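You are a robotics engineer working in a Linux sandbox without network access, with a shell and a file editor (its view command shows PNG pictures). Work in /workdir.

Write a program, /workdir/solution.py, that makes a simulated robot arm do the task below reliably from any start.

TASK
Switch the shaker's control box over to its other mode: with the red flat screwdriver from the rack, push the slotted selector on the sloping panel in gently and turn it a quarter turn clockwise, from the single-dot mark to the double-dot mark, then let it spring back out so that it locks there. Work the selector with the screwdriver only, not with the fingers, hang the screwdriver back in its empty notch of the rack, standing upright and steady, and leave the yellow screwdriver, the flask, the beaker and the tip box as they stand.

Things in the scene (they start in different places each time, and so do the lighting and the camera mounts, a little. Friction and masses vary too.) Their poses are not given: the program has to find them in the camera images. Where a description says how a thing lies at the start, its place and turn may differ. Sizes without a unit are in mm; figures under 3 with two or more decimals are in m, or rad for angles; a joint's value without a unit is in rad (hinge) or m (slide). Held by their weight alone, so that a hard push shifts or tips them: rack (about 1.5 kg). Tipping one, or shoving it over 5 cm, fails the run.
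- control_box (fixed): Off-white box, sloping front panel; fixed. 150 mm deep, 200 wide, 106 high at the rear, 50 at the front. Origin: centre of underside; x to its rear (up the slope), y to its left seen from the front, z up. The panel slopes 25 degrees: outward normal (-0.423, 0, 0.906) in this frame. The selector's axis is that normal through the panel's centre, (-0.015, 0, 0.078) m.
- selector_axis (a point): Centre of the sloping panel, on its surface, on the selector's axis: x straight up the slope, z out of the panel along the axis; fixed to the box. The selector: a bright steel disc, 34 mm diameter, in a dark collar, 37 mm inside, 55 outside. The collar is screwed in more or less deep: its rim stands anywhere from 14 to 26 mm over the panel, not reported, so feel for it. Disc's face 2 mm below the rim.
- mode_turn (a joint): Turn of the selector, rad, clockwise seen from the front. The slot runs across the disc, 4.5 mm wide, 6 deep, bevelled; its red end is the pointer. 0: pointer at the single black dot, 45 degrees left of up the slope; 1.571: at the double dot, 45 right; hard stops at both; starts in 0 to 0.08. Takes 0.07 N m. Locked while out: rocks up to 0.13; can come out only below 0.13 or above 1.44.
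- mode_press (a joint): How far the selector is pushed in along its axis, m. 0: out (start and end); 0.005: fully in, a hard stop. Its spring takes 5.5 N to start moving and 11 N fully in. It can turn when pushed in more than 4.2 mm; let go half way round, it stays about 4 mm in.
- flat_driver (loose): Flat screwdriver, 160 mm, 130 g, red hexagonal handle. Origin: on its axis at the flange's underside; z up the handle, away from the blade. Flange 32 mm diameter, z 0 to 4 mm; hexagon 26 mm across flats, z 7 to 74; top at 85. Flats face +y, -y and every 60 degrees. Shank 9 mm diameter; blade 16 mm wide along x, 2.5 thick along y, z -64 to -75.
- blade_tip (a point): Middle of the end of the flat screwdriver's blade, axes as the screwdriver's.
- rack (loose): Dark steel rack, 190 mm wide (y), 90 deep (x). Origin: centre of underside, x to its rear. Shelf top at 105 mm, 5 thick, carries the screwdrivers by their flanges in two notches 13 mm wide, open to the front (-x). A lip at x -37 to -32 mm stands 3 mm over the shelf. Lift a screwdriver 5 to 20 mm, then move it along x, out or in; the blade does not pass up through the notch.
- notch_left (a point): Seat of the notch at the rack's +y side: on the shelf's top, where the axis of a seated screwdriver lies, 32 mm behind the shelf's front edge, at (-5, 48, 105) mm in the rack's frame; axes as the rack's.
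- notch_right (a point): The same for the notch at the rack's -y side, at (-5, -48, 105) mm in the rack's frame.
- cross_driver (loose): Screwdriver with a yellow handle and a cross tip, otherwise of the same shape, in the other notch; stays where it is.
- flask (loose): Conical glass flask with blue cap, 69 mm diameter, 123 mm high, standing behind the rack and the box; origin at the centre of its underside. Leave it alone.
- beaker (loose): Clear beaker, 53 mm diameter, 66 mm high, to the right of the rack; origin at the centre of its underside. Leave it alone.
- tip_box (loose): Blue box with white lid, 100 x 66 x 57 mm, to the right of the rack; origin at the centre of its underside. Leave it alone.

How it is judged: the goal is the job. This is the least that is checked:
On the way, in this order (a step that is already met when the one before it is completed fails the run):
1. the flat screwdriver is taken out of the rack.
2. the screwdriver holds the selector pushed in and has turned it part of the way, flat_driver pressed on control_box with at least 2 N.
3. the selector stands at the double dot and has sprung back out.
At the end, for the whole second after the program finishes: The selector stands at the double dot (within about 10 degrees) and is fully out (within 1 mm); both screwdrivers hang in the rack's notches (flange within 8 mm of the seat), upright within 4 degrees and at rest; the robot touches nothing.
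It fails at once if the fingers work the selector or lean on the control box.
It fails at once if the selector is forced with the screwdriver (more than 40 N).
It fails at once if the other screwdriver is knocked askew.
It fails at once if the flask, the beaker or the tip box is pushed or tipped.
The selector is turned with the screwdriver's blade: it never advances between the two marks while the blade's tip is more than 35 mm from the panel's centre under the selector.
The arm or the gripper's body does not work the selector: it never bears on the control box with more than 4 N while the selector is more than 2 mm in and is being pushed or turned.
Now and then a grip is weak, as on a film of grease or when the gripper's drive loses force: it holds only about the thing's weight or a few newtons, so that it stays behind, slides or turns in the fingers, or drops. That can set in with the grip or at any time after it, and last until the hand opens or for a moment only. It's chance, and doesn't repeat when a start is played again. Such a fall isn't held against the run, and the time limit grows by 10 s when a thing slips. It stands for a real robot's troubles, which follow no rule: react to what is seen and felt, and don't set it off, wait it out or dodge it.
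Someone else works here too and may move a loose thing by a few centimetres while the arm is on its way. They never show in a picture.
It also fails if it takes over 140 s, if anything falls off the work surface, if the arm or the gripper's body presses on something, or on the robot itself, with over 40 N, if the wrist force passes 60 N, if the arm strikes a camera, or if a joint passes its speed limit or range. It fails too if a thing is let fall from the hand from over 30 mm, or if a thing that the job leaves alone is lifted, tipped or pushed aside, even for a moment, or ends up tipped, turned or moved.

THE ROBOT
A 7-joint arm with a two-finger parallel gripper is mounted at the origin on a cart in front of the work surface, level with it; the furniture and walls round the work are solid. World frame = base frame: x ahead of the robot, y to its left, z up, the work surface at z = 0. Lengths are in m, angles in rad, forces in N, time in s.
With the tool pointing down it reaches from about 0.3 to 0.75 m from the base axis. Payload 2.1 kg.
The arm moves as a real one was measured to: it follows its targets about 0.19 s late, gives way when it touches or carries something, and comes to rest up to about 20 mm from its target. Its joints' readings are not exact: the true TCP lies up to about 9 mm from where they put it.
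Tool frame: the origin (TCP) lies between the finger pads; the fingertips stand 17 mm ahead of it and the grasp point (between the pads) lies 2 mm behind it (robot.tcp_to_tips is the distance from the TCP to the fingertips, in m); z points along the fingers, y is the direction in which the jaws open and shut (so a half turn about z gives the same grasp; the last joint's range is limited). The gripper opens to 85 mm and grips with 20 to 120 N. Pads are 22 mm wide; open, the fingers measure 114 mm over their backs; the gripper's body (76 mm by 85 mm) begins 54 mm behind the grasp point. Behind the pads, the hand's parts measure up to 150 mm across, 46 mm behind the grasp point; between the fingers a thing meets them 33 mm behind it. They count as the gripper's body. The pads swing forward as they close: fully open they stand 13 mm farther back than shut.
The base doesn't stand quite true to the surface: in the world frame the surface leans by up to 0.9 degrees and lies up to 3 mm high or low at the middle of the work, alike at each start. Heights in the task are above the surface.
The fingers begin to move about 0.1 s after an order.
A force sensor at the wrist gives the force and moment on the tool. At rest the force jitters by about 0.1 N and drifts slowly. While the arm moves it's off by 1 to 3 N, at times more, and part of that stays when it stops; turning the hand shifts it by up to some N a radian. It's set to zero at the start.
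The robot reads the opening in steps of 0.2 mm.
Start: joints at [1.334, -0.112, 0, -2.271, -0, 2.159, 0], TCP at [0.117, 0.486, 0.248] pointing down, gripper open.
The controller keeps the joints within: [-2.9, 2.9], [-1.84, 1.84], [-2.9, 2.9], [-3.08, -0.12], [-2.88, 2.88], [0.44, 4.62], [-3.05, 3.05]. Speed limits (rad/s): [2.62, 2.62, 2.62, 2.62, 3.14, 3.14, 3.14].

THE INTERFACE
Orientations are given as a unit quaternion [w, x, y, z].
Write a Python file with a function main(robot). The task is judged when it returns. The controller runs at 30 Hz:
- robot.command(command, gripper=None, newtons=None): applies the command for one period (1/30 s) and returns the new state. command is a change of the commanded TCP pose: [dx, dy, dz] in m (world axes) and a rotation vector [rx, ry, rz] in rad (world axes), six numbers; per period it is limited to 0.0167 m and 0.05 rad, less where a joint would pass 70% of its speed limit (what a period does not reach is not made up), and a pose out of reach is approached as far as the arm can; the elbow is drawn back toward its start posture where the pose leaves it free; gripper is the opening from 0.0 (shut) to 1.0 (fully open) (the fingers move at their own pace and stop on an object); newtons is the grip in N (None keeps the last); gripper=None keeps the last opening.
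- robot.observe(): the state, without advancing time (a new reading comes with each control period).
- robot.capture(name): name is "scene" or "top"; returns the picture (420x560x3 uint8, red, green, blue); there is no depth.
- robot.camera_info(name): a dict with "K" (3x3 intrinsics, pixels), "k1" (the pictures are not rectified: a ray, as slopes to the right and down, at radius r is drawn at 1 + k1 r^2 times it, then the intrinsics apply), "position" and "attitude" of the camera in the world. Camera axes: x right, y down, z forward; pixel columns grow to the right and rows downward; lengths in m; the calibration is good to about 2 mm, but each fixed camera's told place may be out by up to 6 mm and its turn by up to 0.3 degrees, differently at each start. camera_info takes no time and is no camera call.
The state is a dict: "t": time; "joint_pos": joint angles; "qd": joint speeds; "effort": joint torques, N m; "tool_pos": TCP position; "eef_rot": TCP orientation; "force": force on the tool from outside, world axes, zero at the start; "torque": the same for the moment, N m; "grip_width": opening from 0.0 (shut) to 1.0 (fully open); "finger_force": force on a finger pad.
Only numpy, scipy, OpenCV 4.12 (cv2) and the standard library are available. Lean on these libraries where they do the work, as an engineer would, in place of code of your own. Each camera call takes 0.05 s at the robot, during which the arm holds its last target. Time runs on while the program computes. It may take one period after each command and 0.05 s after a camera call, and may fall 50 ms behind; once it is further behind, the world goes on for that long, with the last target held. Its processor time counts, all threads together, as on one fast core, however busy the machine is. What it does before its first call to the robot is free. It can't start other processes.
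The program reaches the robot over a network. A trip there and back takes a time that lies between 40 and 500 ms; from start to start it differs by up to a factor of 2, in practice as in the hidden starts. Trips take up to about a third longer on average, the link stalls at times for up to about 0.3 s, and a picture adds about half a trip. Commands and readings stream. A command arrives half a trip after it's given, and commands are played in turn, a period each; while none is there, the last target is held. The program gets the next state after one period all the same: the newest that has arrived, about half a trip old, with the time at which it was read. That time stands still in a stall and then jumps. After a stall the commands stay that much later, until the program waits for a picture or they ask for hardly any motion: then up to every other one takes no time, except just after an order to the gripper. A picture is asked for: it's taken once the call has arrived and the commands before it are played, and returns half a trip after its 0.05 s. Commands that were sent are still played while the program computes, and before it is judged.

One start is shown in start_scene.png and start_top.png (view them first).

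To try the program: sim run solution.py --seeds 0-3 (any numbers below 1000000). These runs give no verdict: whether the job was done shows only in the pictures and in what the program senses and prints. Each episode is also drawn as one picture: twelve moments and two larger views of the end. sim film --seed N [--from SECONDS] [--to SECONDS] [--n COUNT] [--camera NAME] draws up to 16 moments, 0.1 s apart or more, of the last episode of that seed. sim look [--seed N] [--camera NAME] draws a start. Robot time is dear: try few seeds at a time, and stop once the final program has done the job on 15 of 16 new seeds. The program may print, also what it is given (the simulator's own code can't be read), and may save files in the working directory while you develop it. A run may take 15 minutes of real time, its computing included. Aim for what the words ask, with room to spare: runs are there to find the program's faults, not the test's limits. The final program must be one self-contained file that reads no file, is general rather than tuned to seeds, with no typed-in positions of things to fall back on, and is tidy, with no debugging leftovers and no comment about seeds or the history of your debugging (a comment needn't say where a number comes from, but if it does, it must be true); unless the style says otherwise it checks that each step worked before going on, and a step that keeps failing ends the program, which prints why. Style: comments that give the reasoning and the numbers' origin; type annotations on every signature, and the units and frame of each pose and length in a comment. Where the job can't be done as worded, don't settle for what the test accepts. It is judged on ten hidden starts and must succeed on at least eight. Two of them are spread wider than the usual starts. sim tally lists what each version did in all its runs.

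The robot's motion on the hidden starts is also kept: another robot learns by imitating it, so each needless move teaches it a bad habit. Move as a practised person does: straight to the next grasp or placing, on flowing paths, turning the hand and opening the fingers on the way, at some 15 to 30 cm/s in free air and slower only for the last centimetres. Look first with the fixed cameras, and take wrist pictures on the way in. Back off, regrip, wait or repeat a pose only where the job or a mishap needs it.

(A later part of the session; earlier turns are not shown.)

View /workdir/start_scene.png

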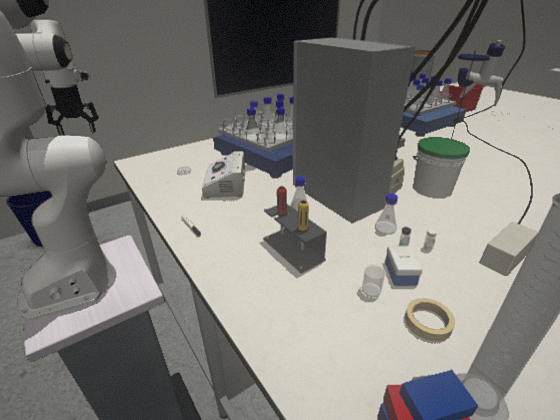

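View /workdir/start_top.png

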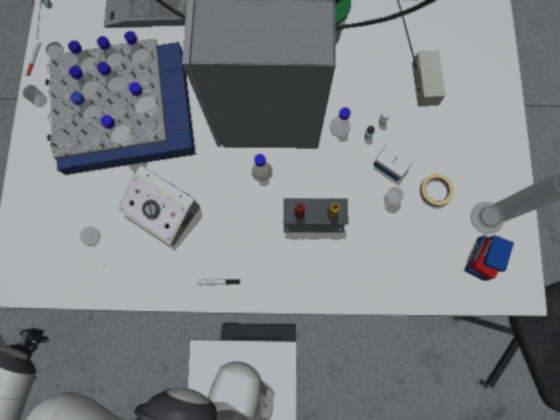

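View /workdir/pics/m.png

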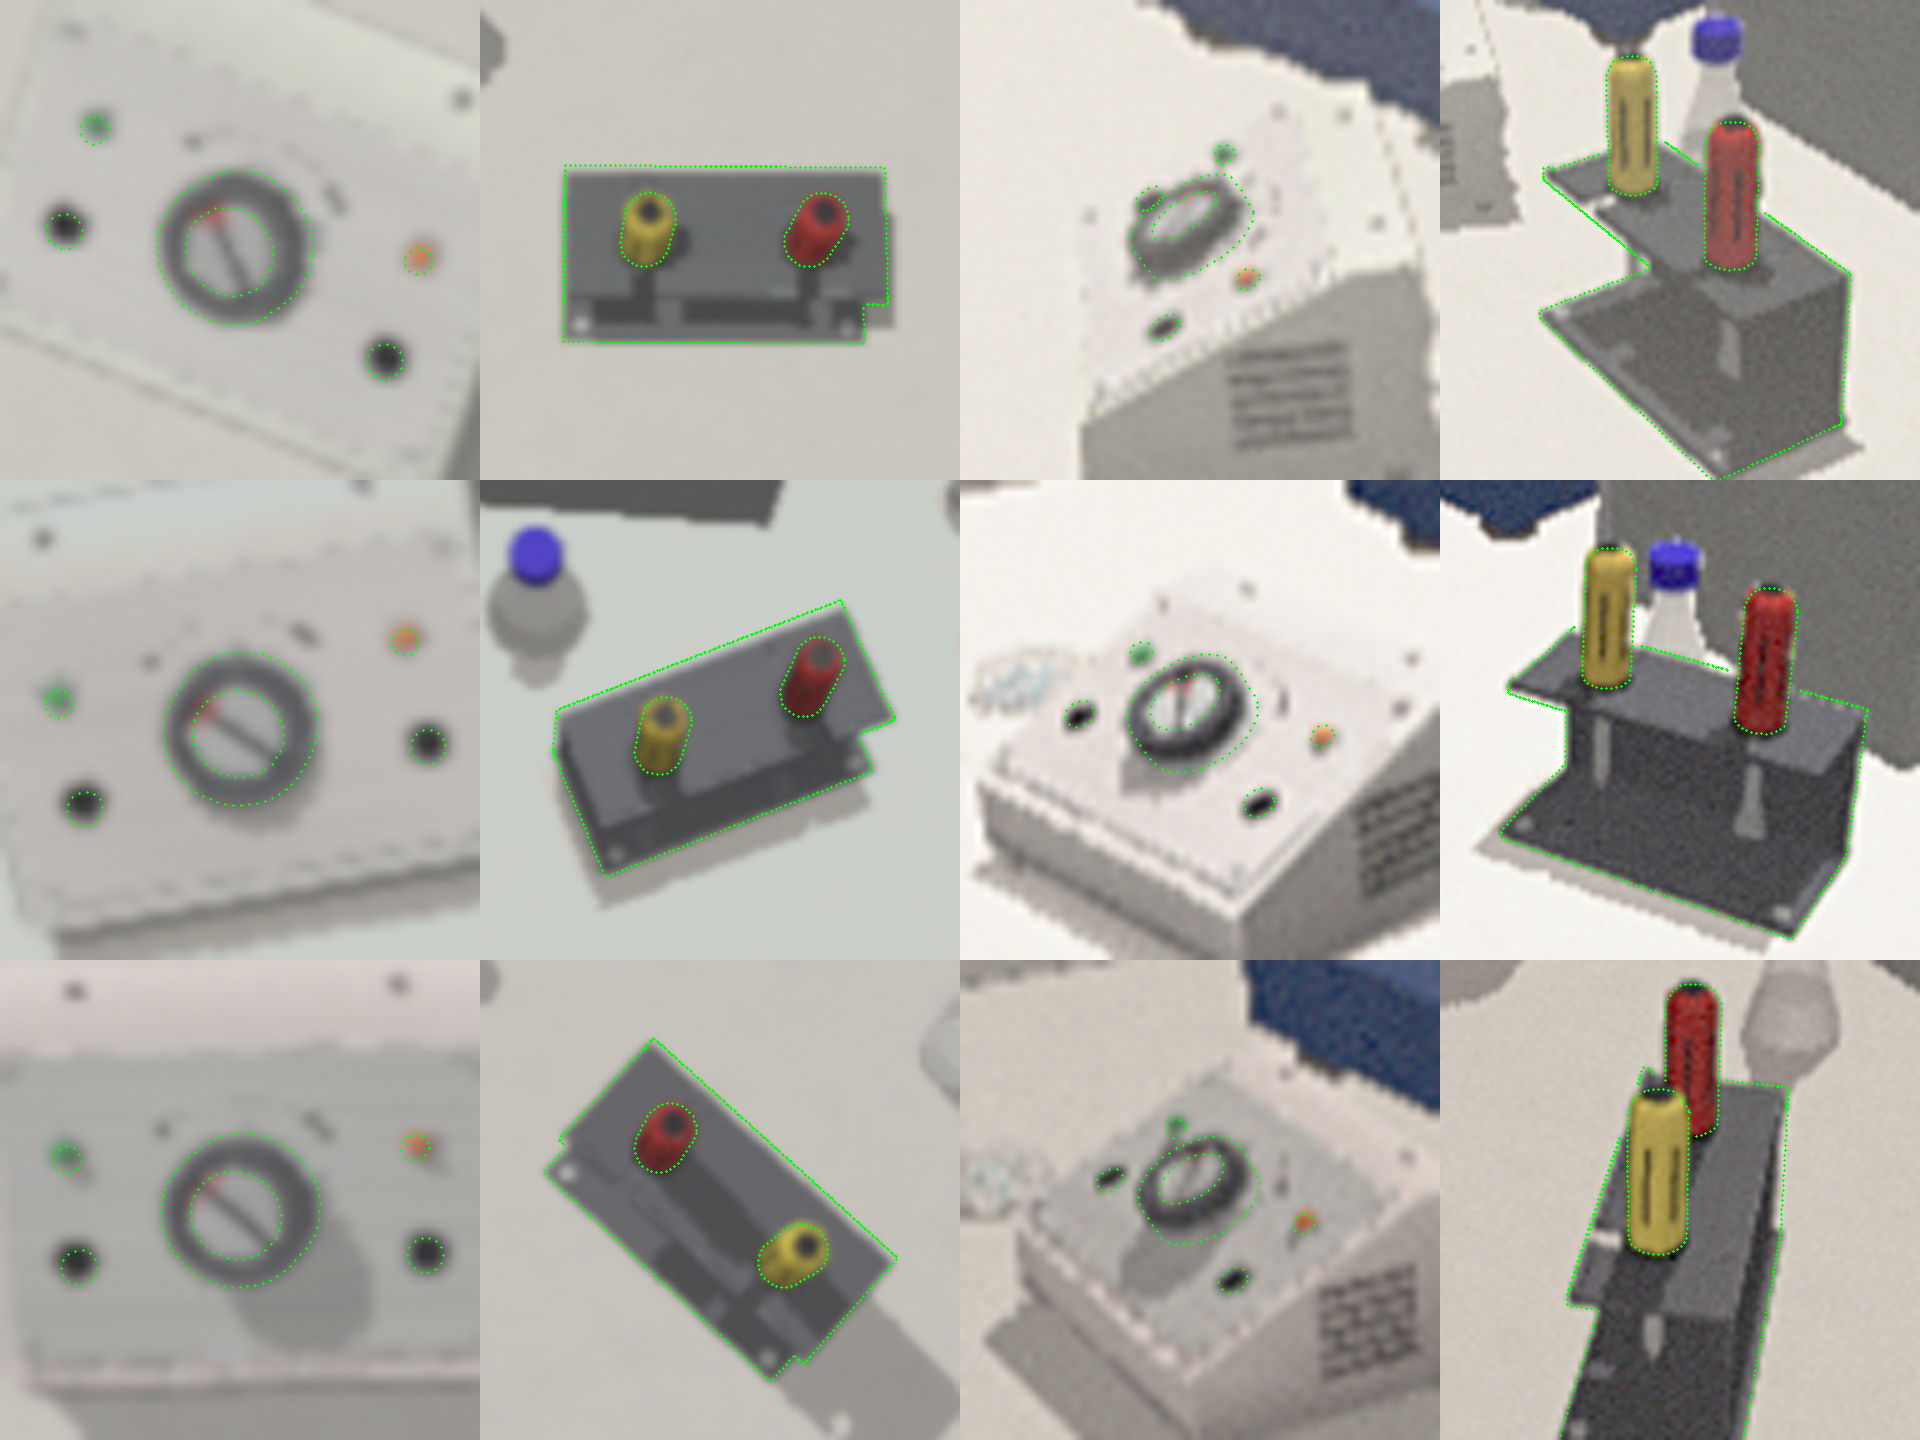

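```bash
cd /workdir; python3 - <<'E'
import re
a=open('src/a_head.py').read(); b=open('src/b_vision.py').read()
def rep(s,o,n):
    assert s.count(o)==1,(o,s.count(o)); return s.replace(o,n)
i=a.index('def pose('); j=a.index('def inverse(')
a=a[:i]+'''# These take stacks as well as single values, so that a Jacobian costs one call.

def vector(*parts: Any) -> Array:
    """Numbers, or stacks of them, joined along a last axis."""
    return np.stack(np.broadcast_arrays(*parts), -1)


def pose(xyz: Any = (0, 0, 0), rotvec: Any = (0, 0, 0)) -> Array:
    """Pose with origin xyz (m) and rotation vector rotvec (rad), both in the parent frame."""
    turn = Rotation.from_rotvec(np.array(rotvec, float)).as_matrix()
    out = np.zeros(np.broadcast_shapes(np.shape(xyz), np.shape(rotvec))[:-1] + (4, 4))
    out[..., :3, :3], out[..., :3, 3], out[..., 3, 3] = turn, xyz, 1
    return out


def spin(angle: Any) -> Array:
    """Pose turned by angle (rad) about the parent's z."""
    return pose(rotvec=np.multiply.outer(angle, (0, 0, 1)))


'''+a[j:]
a=rep(a,'''def carry(frame: Array, points: Array) -> Array:
    """Points (m) given in a frame, expressed in that frame's parent."""
    return np.asarray(points) @ frame[:3, :3].T + frame[:3, 3]''','''def carry(frame: Array, points: Any) -> Array:
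    """Points (m) given in a frame, expressed in that frame's parent."""
    origin = frame[..., None, :3, 3] if np.ndim(points) > 1 else frame[..., :3, 3]
    return np.asarray(points) @ np.swapaxes(frame[..., :3, :3], -1, -2) + origin''')
a=rep(a,'''def heading(vector: Array) -> float:
    """Angle (rad) of a vector about the z of the frame it is given in."""
    return float(np.arctan2(vector[1], vector[0]))''','''def heading(direction: Array) -> float:
    """Angle (rad) of a direction about the z of the frame it is given in."""
    return float(np.arctan2(direction[1], direction[0]))''')
i=a.index('LINKS = '); j=a.index('TOOL = ')
a=a[:i]+'''LINKS = [pose((a, 0, 0), (alpha, 0, 0)) @ pose((0, 0, d)) for a, d, alpha in [
    (0, 0.333, 0), (0, 0, -np.pi / 2), (0, 0.316, np.pi / 2), (0.0825, 0, np.pi / 2),
    (-0.0825, 0.384, -np.pi / 2), (0, 0, np.pi / 2), (0.088, 0, np.pi / 2)]]
'''+a[j:]
i=a.index('    frame, out = np.eye(4), []'); j=a.index('    return out + [frame @ TOOL]')
a=a[:i]+'''    turns = spin(np.ravel(joints)).reshape(np.shape(joints) + (4, 4))
    frame, out = np.eye(4), []
    for index, link in enumerate(LINKS):
        frame = frame @ link @ turns[..., index, :, :]
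        out.append(frame)
'''+a[j:]
b=rep(b,'''    """A function's value and its Jacobian by finite differences."""
    value = function(state)
    return value, np.array([function(state + step) - value for step in 1e-5 * np.eye(len(state))]).T / 1e-5''','''    """Value and finite-difference Jacobian of a function that takes a stack of states."""
    values = function(state + 1e-5 * np.eye(len(state) + 1, len(state), -1))
    return values[0], (values[1:] - values[0]).T / 1e-5''')
b=rep(b,'''    x, y, yaw = state[span]
    height, lean_x, lean_y = state[SURFACE]''','''    x, y, yaw = state[..., span].T
    height, lean_x, lean_y = state[..., SURFACE].T''')
b=rep(b,"pose((x, y, z), (lean_x, lean_y, 0))","pose(vector(x, y, z), vector(lean_x, lean_y, 0))")
b=rep(b,'''def collar_pose(state: Array) -> Array:
    return panel_pose(state) @ np.diag([1, 1, state[RIM][0], 1])


''','')
b=rep(b,"pose((0, 0, state[RIM][0]))","pose(state[..., RIM] * (0, 0, 1))")
b=rep(b,"joints + state[JOINT_ERROR]","joints + state[..., JOINT_ERROR]")
b=rep(b,'''state[CAMERA_ERROR[self.name]]
        return self.told @ pose(error[:3], error[3:])''','''state[..., CAMERA_ERROR[self.name]]
        return self.told @ pose(error[..., :3], error[..., 3:])''')
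b=rep(b,"local = (points - camera[:3, 3]) @ camera[:3, :3]","local = (points - camera[..., None, :3, 3]) @ camera[..., :3, :3]")
b=rep(b,'''np.vstack([carry(o.shape.place(trial), o.points) for o in outlines])
                return np.sum((picture.project(trial, points)[0] - edges) * normals, 1)''','''np.concatenate([carry(o.shape.place(trial), o.points) for o in outlines], -2)
                return np.sum((picture.project(trial, points)[0] - edges) * normals, -1)''')
b=rep(b,"(*state[YELLOW], 0)","vector(*state[..., YELLOW].T, 0)")
b=rep(b,"pose(state[DRIVER][:3], state[DRIVER][3:])","pose(state[..., DRIVER][..., :3], state[..., DRIVER][..., 3:])")
b=rep(b,"Shape(collar_pose, [COLLAR]","Shape(rim_pose, [COLLAR]")
a=rep(a,"lathe((0.0275, 0), (0.0275, 1), sides=28)","lathe((0.0275, -0.009), (0.0275, 0), sides=28)")
a=rep(a,'''The collar is drawn 1 high and
# stretched to the estimated rim height; the disc's z counts from the rim.''','''The collar's and the disc's z count
# from the rim.''')
a=rep(a,"block((0.039, 0.045)","block((0.035, 0.041)"); a=rep(a,"block((-0.037, 0.045)","block((-0.037, 0.041)")
open('src/a_head.py','w').write(a); open('src/b_vision.py','w').write(b)
E
cat > dev/v2.py <<'E'
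from lib import *
for i in (6,17):
    top,sc=start(i); s=S.Scene()
    for c in ('red','yellow'): print(c,top.spots(c,4.5,12).tolist())
ims=[]
for i in (16,10,14,2):
    top,sc=start(i); s=S.Scene(); s.survey(top,sc); ims.append(overlay(sc,s.state,[],S.rim_pose(s.state)[:3,3],20,12,1))
cv2.imwrite('pics/m2.png',mont(ims,4))
E
export OMP_NUM_THREADS=1; python3 dev/v1.py; python3 dev/v2.py
```

View /workdir/pics/m2.png

```text
0 0.23 [0.92 0.94 0.99 0.93 0.74 0.96 0.94 0.86] surf [-0.88  8.92 -3.86] rim [16.95] box [ 0.51  0.16 -0.39] rack [ 0.53 -0.18 -0.01] drv [0.73 0.28] [1.13 0.41]
1 0.22 [0.86 0.95 0.95 0.89 0.9  0.97 0.97 0.95] surf [ -3.71  14.18 -11.99] rim [17.58] box [0.52 0.14 0.22] rack [ 0.56 -0.16 -0.15] drv [1.35 0.5 ] [1.01 0.09]
2 0.22 [0.87 0.98 0.88 0.86 0.92 0.94 0.97 1.  ] surf [ -2.78  10.95 -15.37] rim [20.87] box [0.51 0.25 0.2 ] rack [ 0.48 -0.06 -0.  ] drv [1.34 0.05] [1.28 0.47]
3 0.22 [0.9  1.   0.89 0.82 0.89 0.97 0.83 0.84] surf [ -3.93   6.48 -10.12] rim [19.1] box [0.44 0.22 0.37] rack [ 0.5  -0.11 -0.09] drv [1.32 0.02] [1.18 0.48]
4 0.22 [0.95 0.99 0.96 0.84 0.88 1.   0.81 0.68] surf [ -3.22   5.67 -12.87] rim [17.69] box [0.49 0.22 0.09] rack [ 0.42 -0.21 -0.39] drv [1.09 0.2 ] [1.53 0.29]
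5 0.24 [0.97 0.97 0.76 0.78 0.92 0.99 0.94 0.75] surf [ -4.41   8.66 -12.21] rim [15.43] box [0.49 0.1  0.05] rack [ 0.53 -0.26 -0.46] drv [1.23 0.31] [0.67 0.64]
6 no thing with red and yellow parts is seen on the bench
7 0.22 [0.92 1.   0.82 0.78 0.75 0.96 0.94 0.63] surf [-1.61 14.71 -8.79] rim [18.9] box [ 0.54  0.32 -0.14] rack [ 0.47 -0.06  0.48] drv [1.21 0.59] [0.95 0.08]
8 0.22 [0.93 0.97 0.95 0.87 0.87 0.89 0.78 0.92] surf [ -3.18   4.22 -11.06] rim [16.85] box [0.53 0.3  0.12] rack [ 0.64 -0.29 -0.24] drv [ 1.8  -0.33] [0.74 0.52]
9 0.24 [0.94 0.99 0.72 0.8  0.94 0.88 0.85 0.85] surf [-2.54 14.28 -7.93] rim [18.94] box [0.44 0.25 0.26] rack [ 0.6  -0.19  0.45] drv [ 1.46 -0.27] [1.24 0.32]
10 0.22 [0.9  0.97 0.72 0.81 0.7  0.96 0.94 0.86] surf [-1.89 14.88 -9.35] rim [23.05] box [ 0.48  0.13 -0.24] rack [ 0.57 -0.15  0.24] drv [1.12 0.64] [1.07 0.18]
11 0.23 [0.93 0.98 0.87 0.97 0.92 0.95 0.74 0.91] surf [-4.27  0.96 -8.72] rim [18.59] box [0.5  0.27 0.05] rack [ 0.42 -0.26 -0.74] drv [1.26 0.47] [1.04 0.13]
12 0.22 [0.97 0.94 0.87 0.91 0.91 0.98 0.69 0.89] surf [ -2.65   4.28 -16.73] rim [15.24] box [ 0.48  0.16 -0.08] rack [ 0.39 -0.19 -0.33] drv [1.1  0.03] [ 1.23 -0.09]
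13 0.22 [0.93 0.98 0.73 0.73 0.79 0.92 0.94 0.92] surf [ -1.1    5.87 -15.15] rim [22.14] box [ 0.55  0.14 -0.2 ] rack [ 0.5  -0.15 -0.11] drv [1.24 0.3 ] [ 0.92 -0.04]
14 0.22 [0.98 0.95 0.98 0.9  0.95 0.94 0.97 0.96] surf [ -2.74  11.69 -13.57] rim [13.32] box [0.51 0.15 0.3 ] rack [ 0.57 -0.12  0.03] drv [0.98 0.81] [ 1.42 -0.07]
15 0.21 [0.96 0.97 0.64 0.57 0.82 0.95 0.88 0.92] surf [-2.31 11.84 -9.49] rim [22.13] box [ 0.51  0.11 -0.23] rack [ 0.46 -0.23 -0.2 ] drv [0.64 0.75] [1.02 0.28]
16 0.22 [0.94 0.99 0.89 0.86 0.83 0.94 0.76 0.87] surf [ -2.09  11.58 -16.57] rim [23.69] box [ 0.51  0.06 -0.11] rack [ 0.53 -0.2  -0.1 ] drv [1.7 0.3] [ 1.37 -0.09]
17 no thing with red and yellow parts is seen on the bench
18 0.22 [0.93 1.   0.92 0.93 0.8  0.9  0.86 0.82] surf [ -4.65  10.26 -12.94] rim [19.54] box [ 0.44  0.27 -0.2 ] rack [ 0.44 -0.12 -0.2 ] drv [1.03 0.62] [1.3  0.22]
19 0.22 [0.91 0.96 0.65 0.7  0.75 1.   0.7  0.8 ] surf [-2.5  13.03 -9.16] rim [18.32] box [ 0.53  0.13 -0.44] rack [ 0.38 -0.26  0.  ] drv [0.9  0.82] [0.96 0.09]
red [[488.0, 272.0], [476.0, 264.0], [43.0, 55.0], [118.0, 108.0], [146.0, 77.0], [271.0, 155.0], [343.0, 0.0], [353.0, 98.0], [88.0, 59.0], [88.0, 34.0], [116.0, 56.0], [117.0, 31.0]]
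yellow [[260.0, 213.0], [351.0, 12.0], [429.0, 198.0], [437.0, 202.0], [451.0, 195.0], [452.0, 187.0], [425.0, 189.0], [89.0, 47.0], [435.0, 176.0], [119.0, 45.0], [91.0, 72.0], [483.0, 248.0]]
red [[499.0, 258.0], [487.0, 251.0], [27.0, 68.0], [136.0, 83.0], [303.0, 154.0], [355.0, 103.0], [109.0, 118.0], [129.0, 32.0], [102.0, 38.0], [72.0, 43.0], [74.0, 69.0], [103.0, 64.0]]
yellow [[340.0, 208.0], [343.0, 0.0], [118.0, 35.0], [73.0, 57.0], [192.0, 83.0], [139.0, 27.0], [521.0, 243.0], [511.0, 219.0], [90.0, 41.0], [85.0, 41.0], [75.0, 83.0], [299.0, 144.0]]
```

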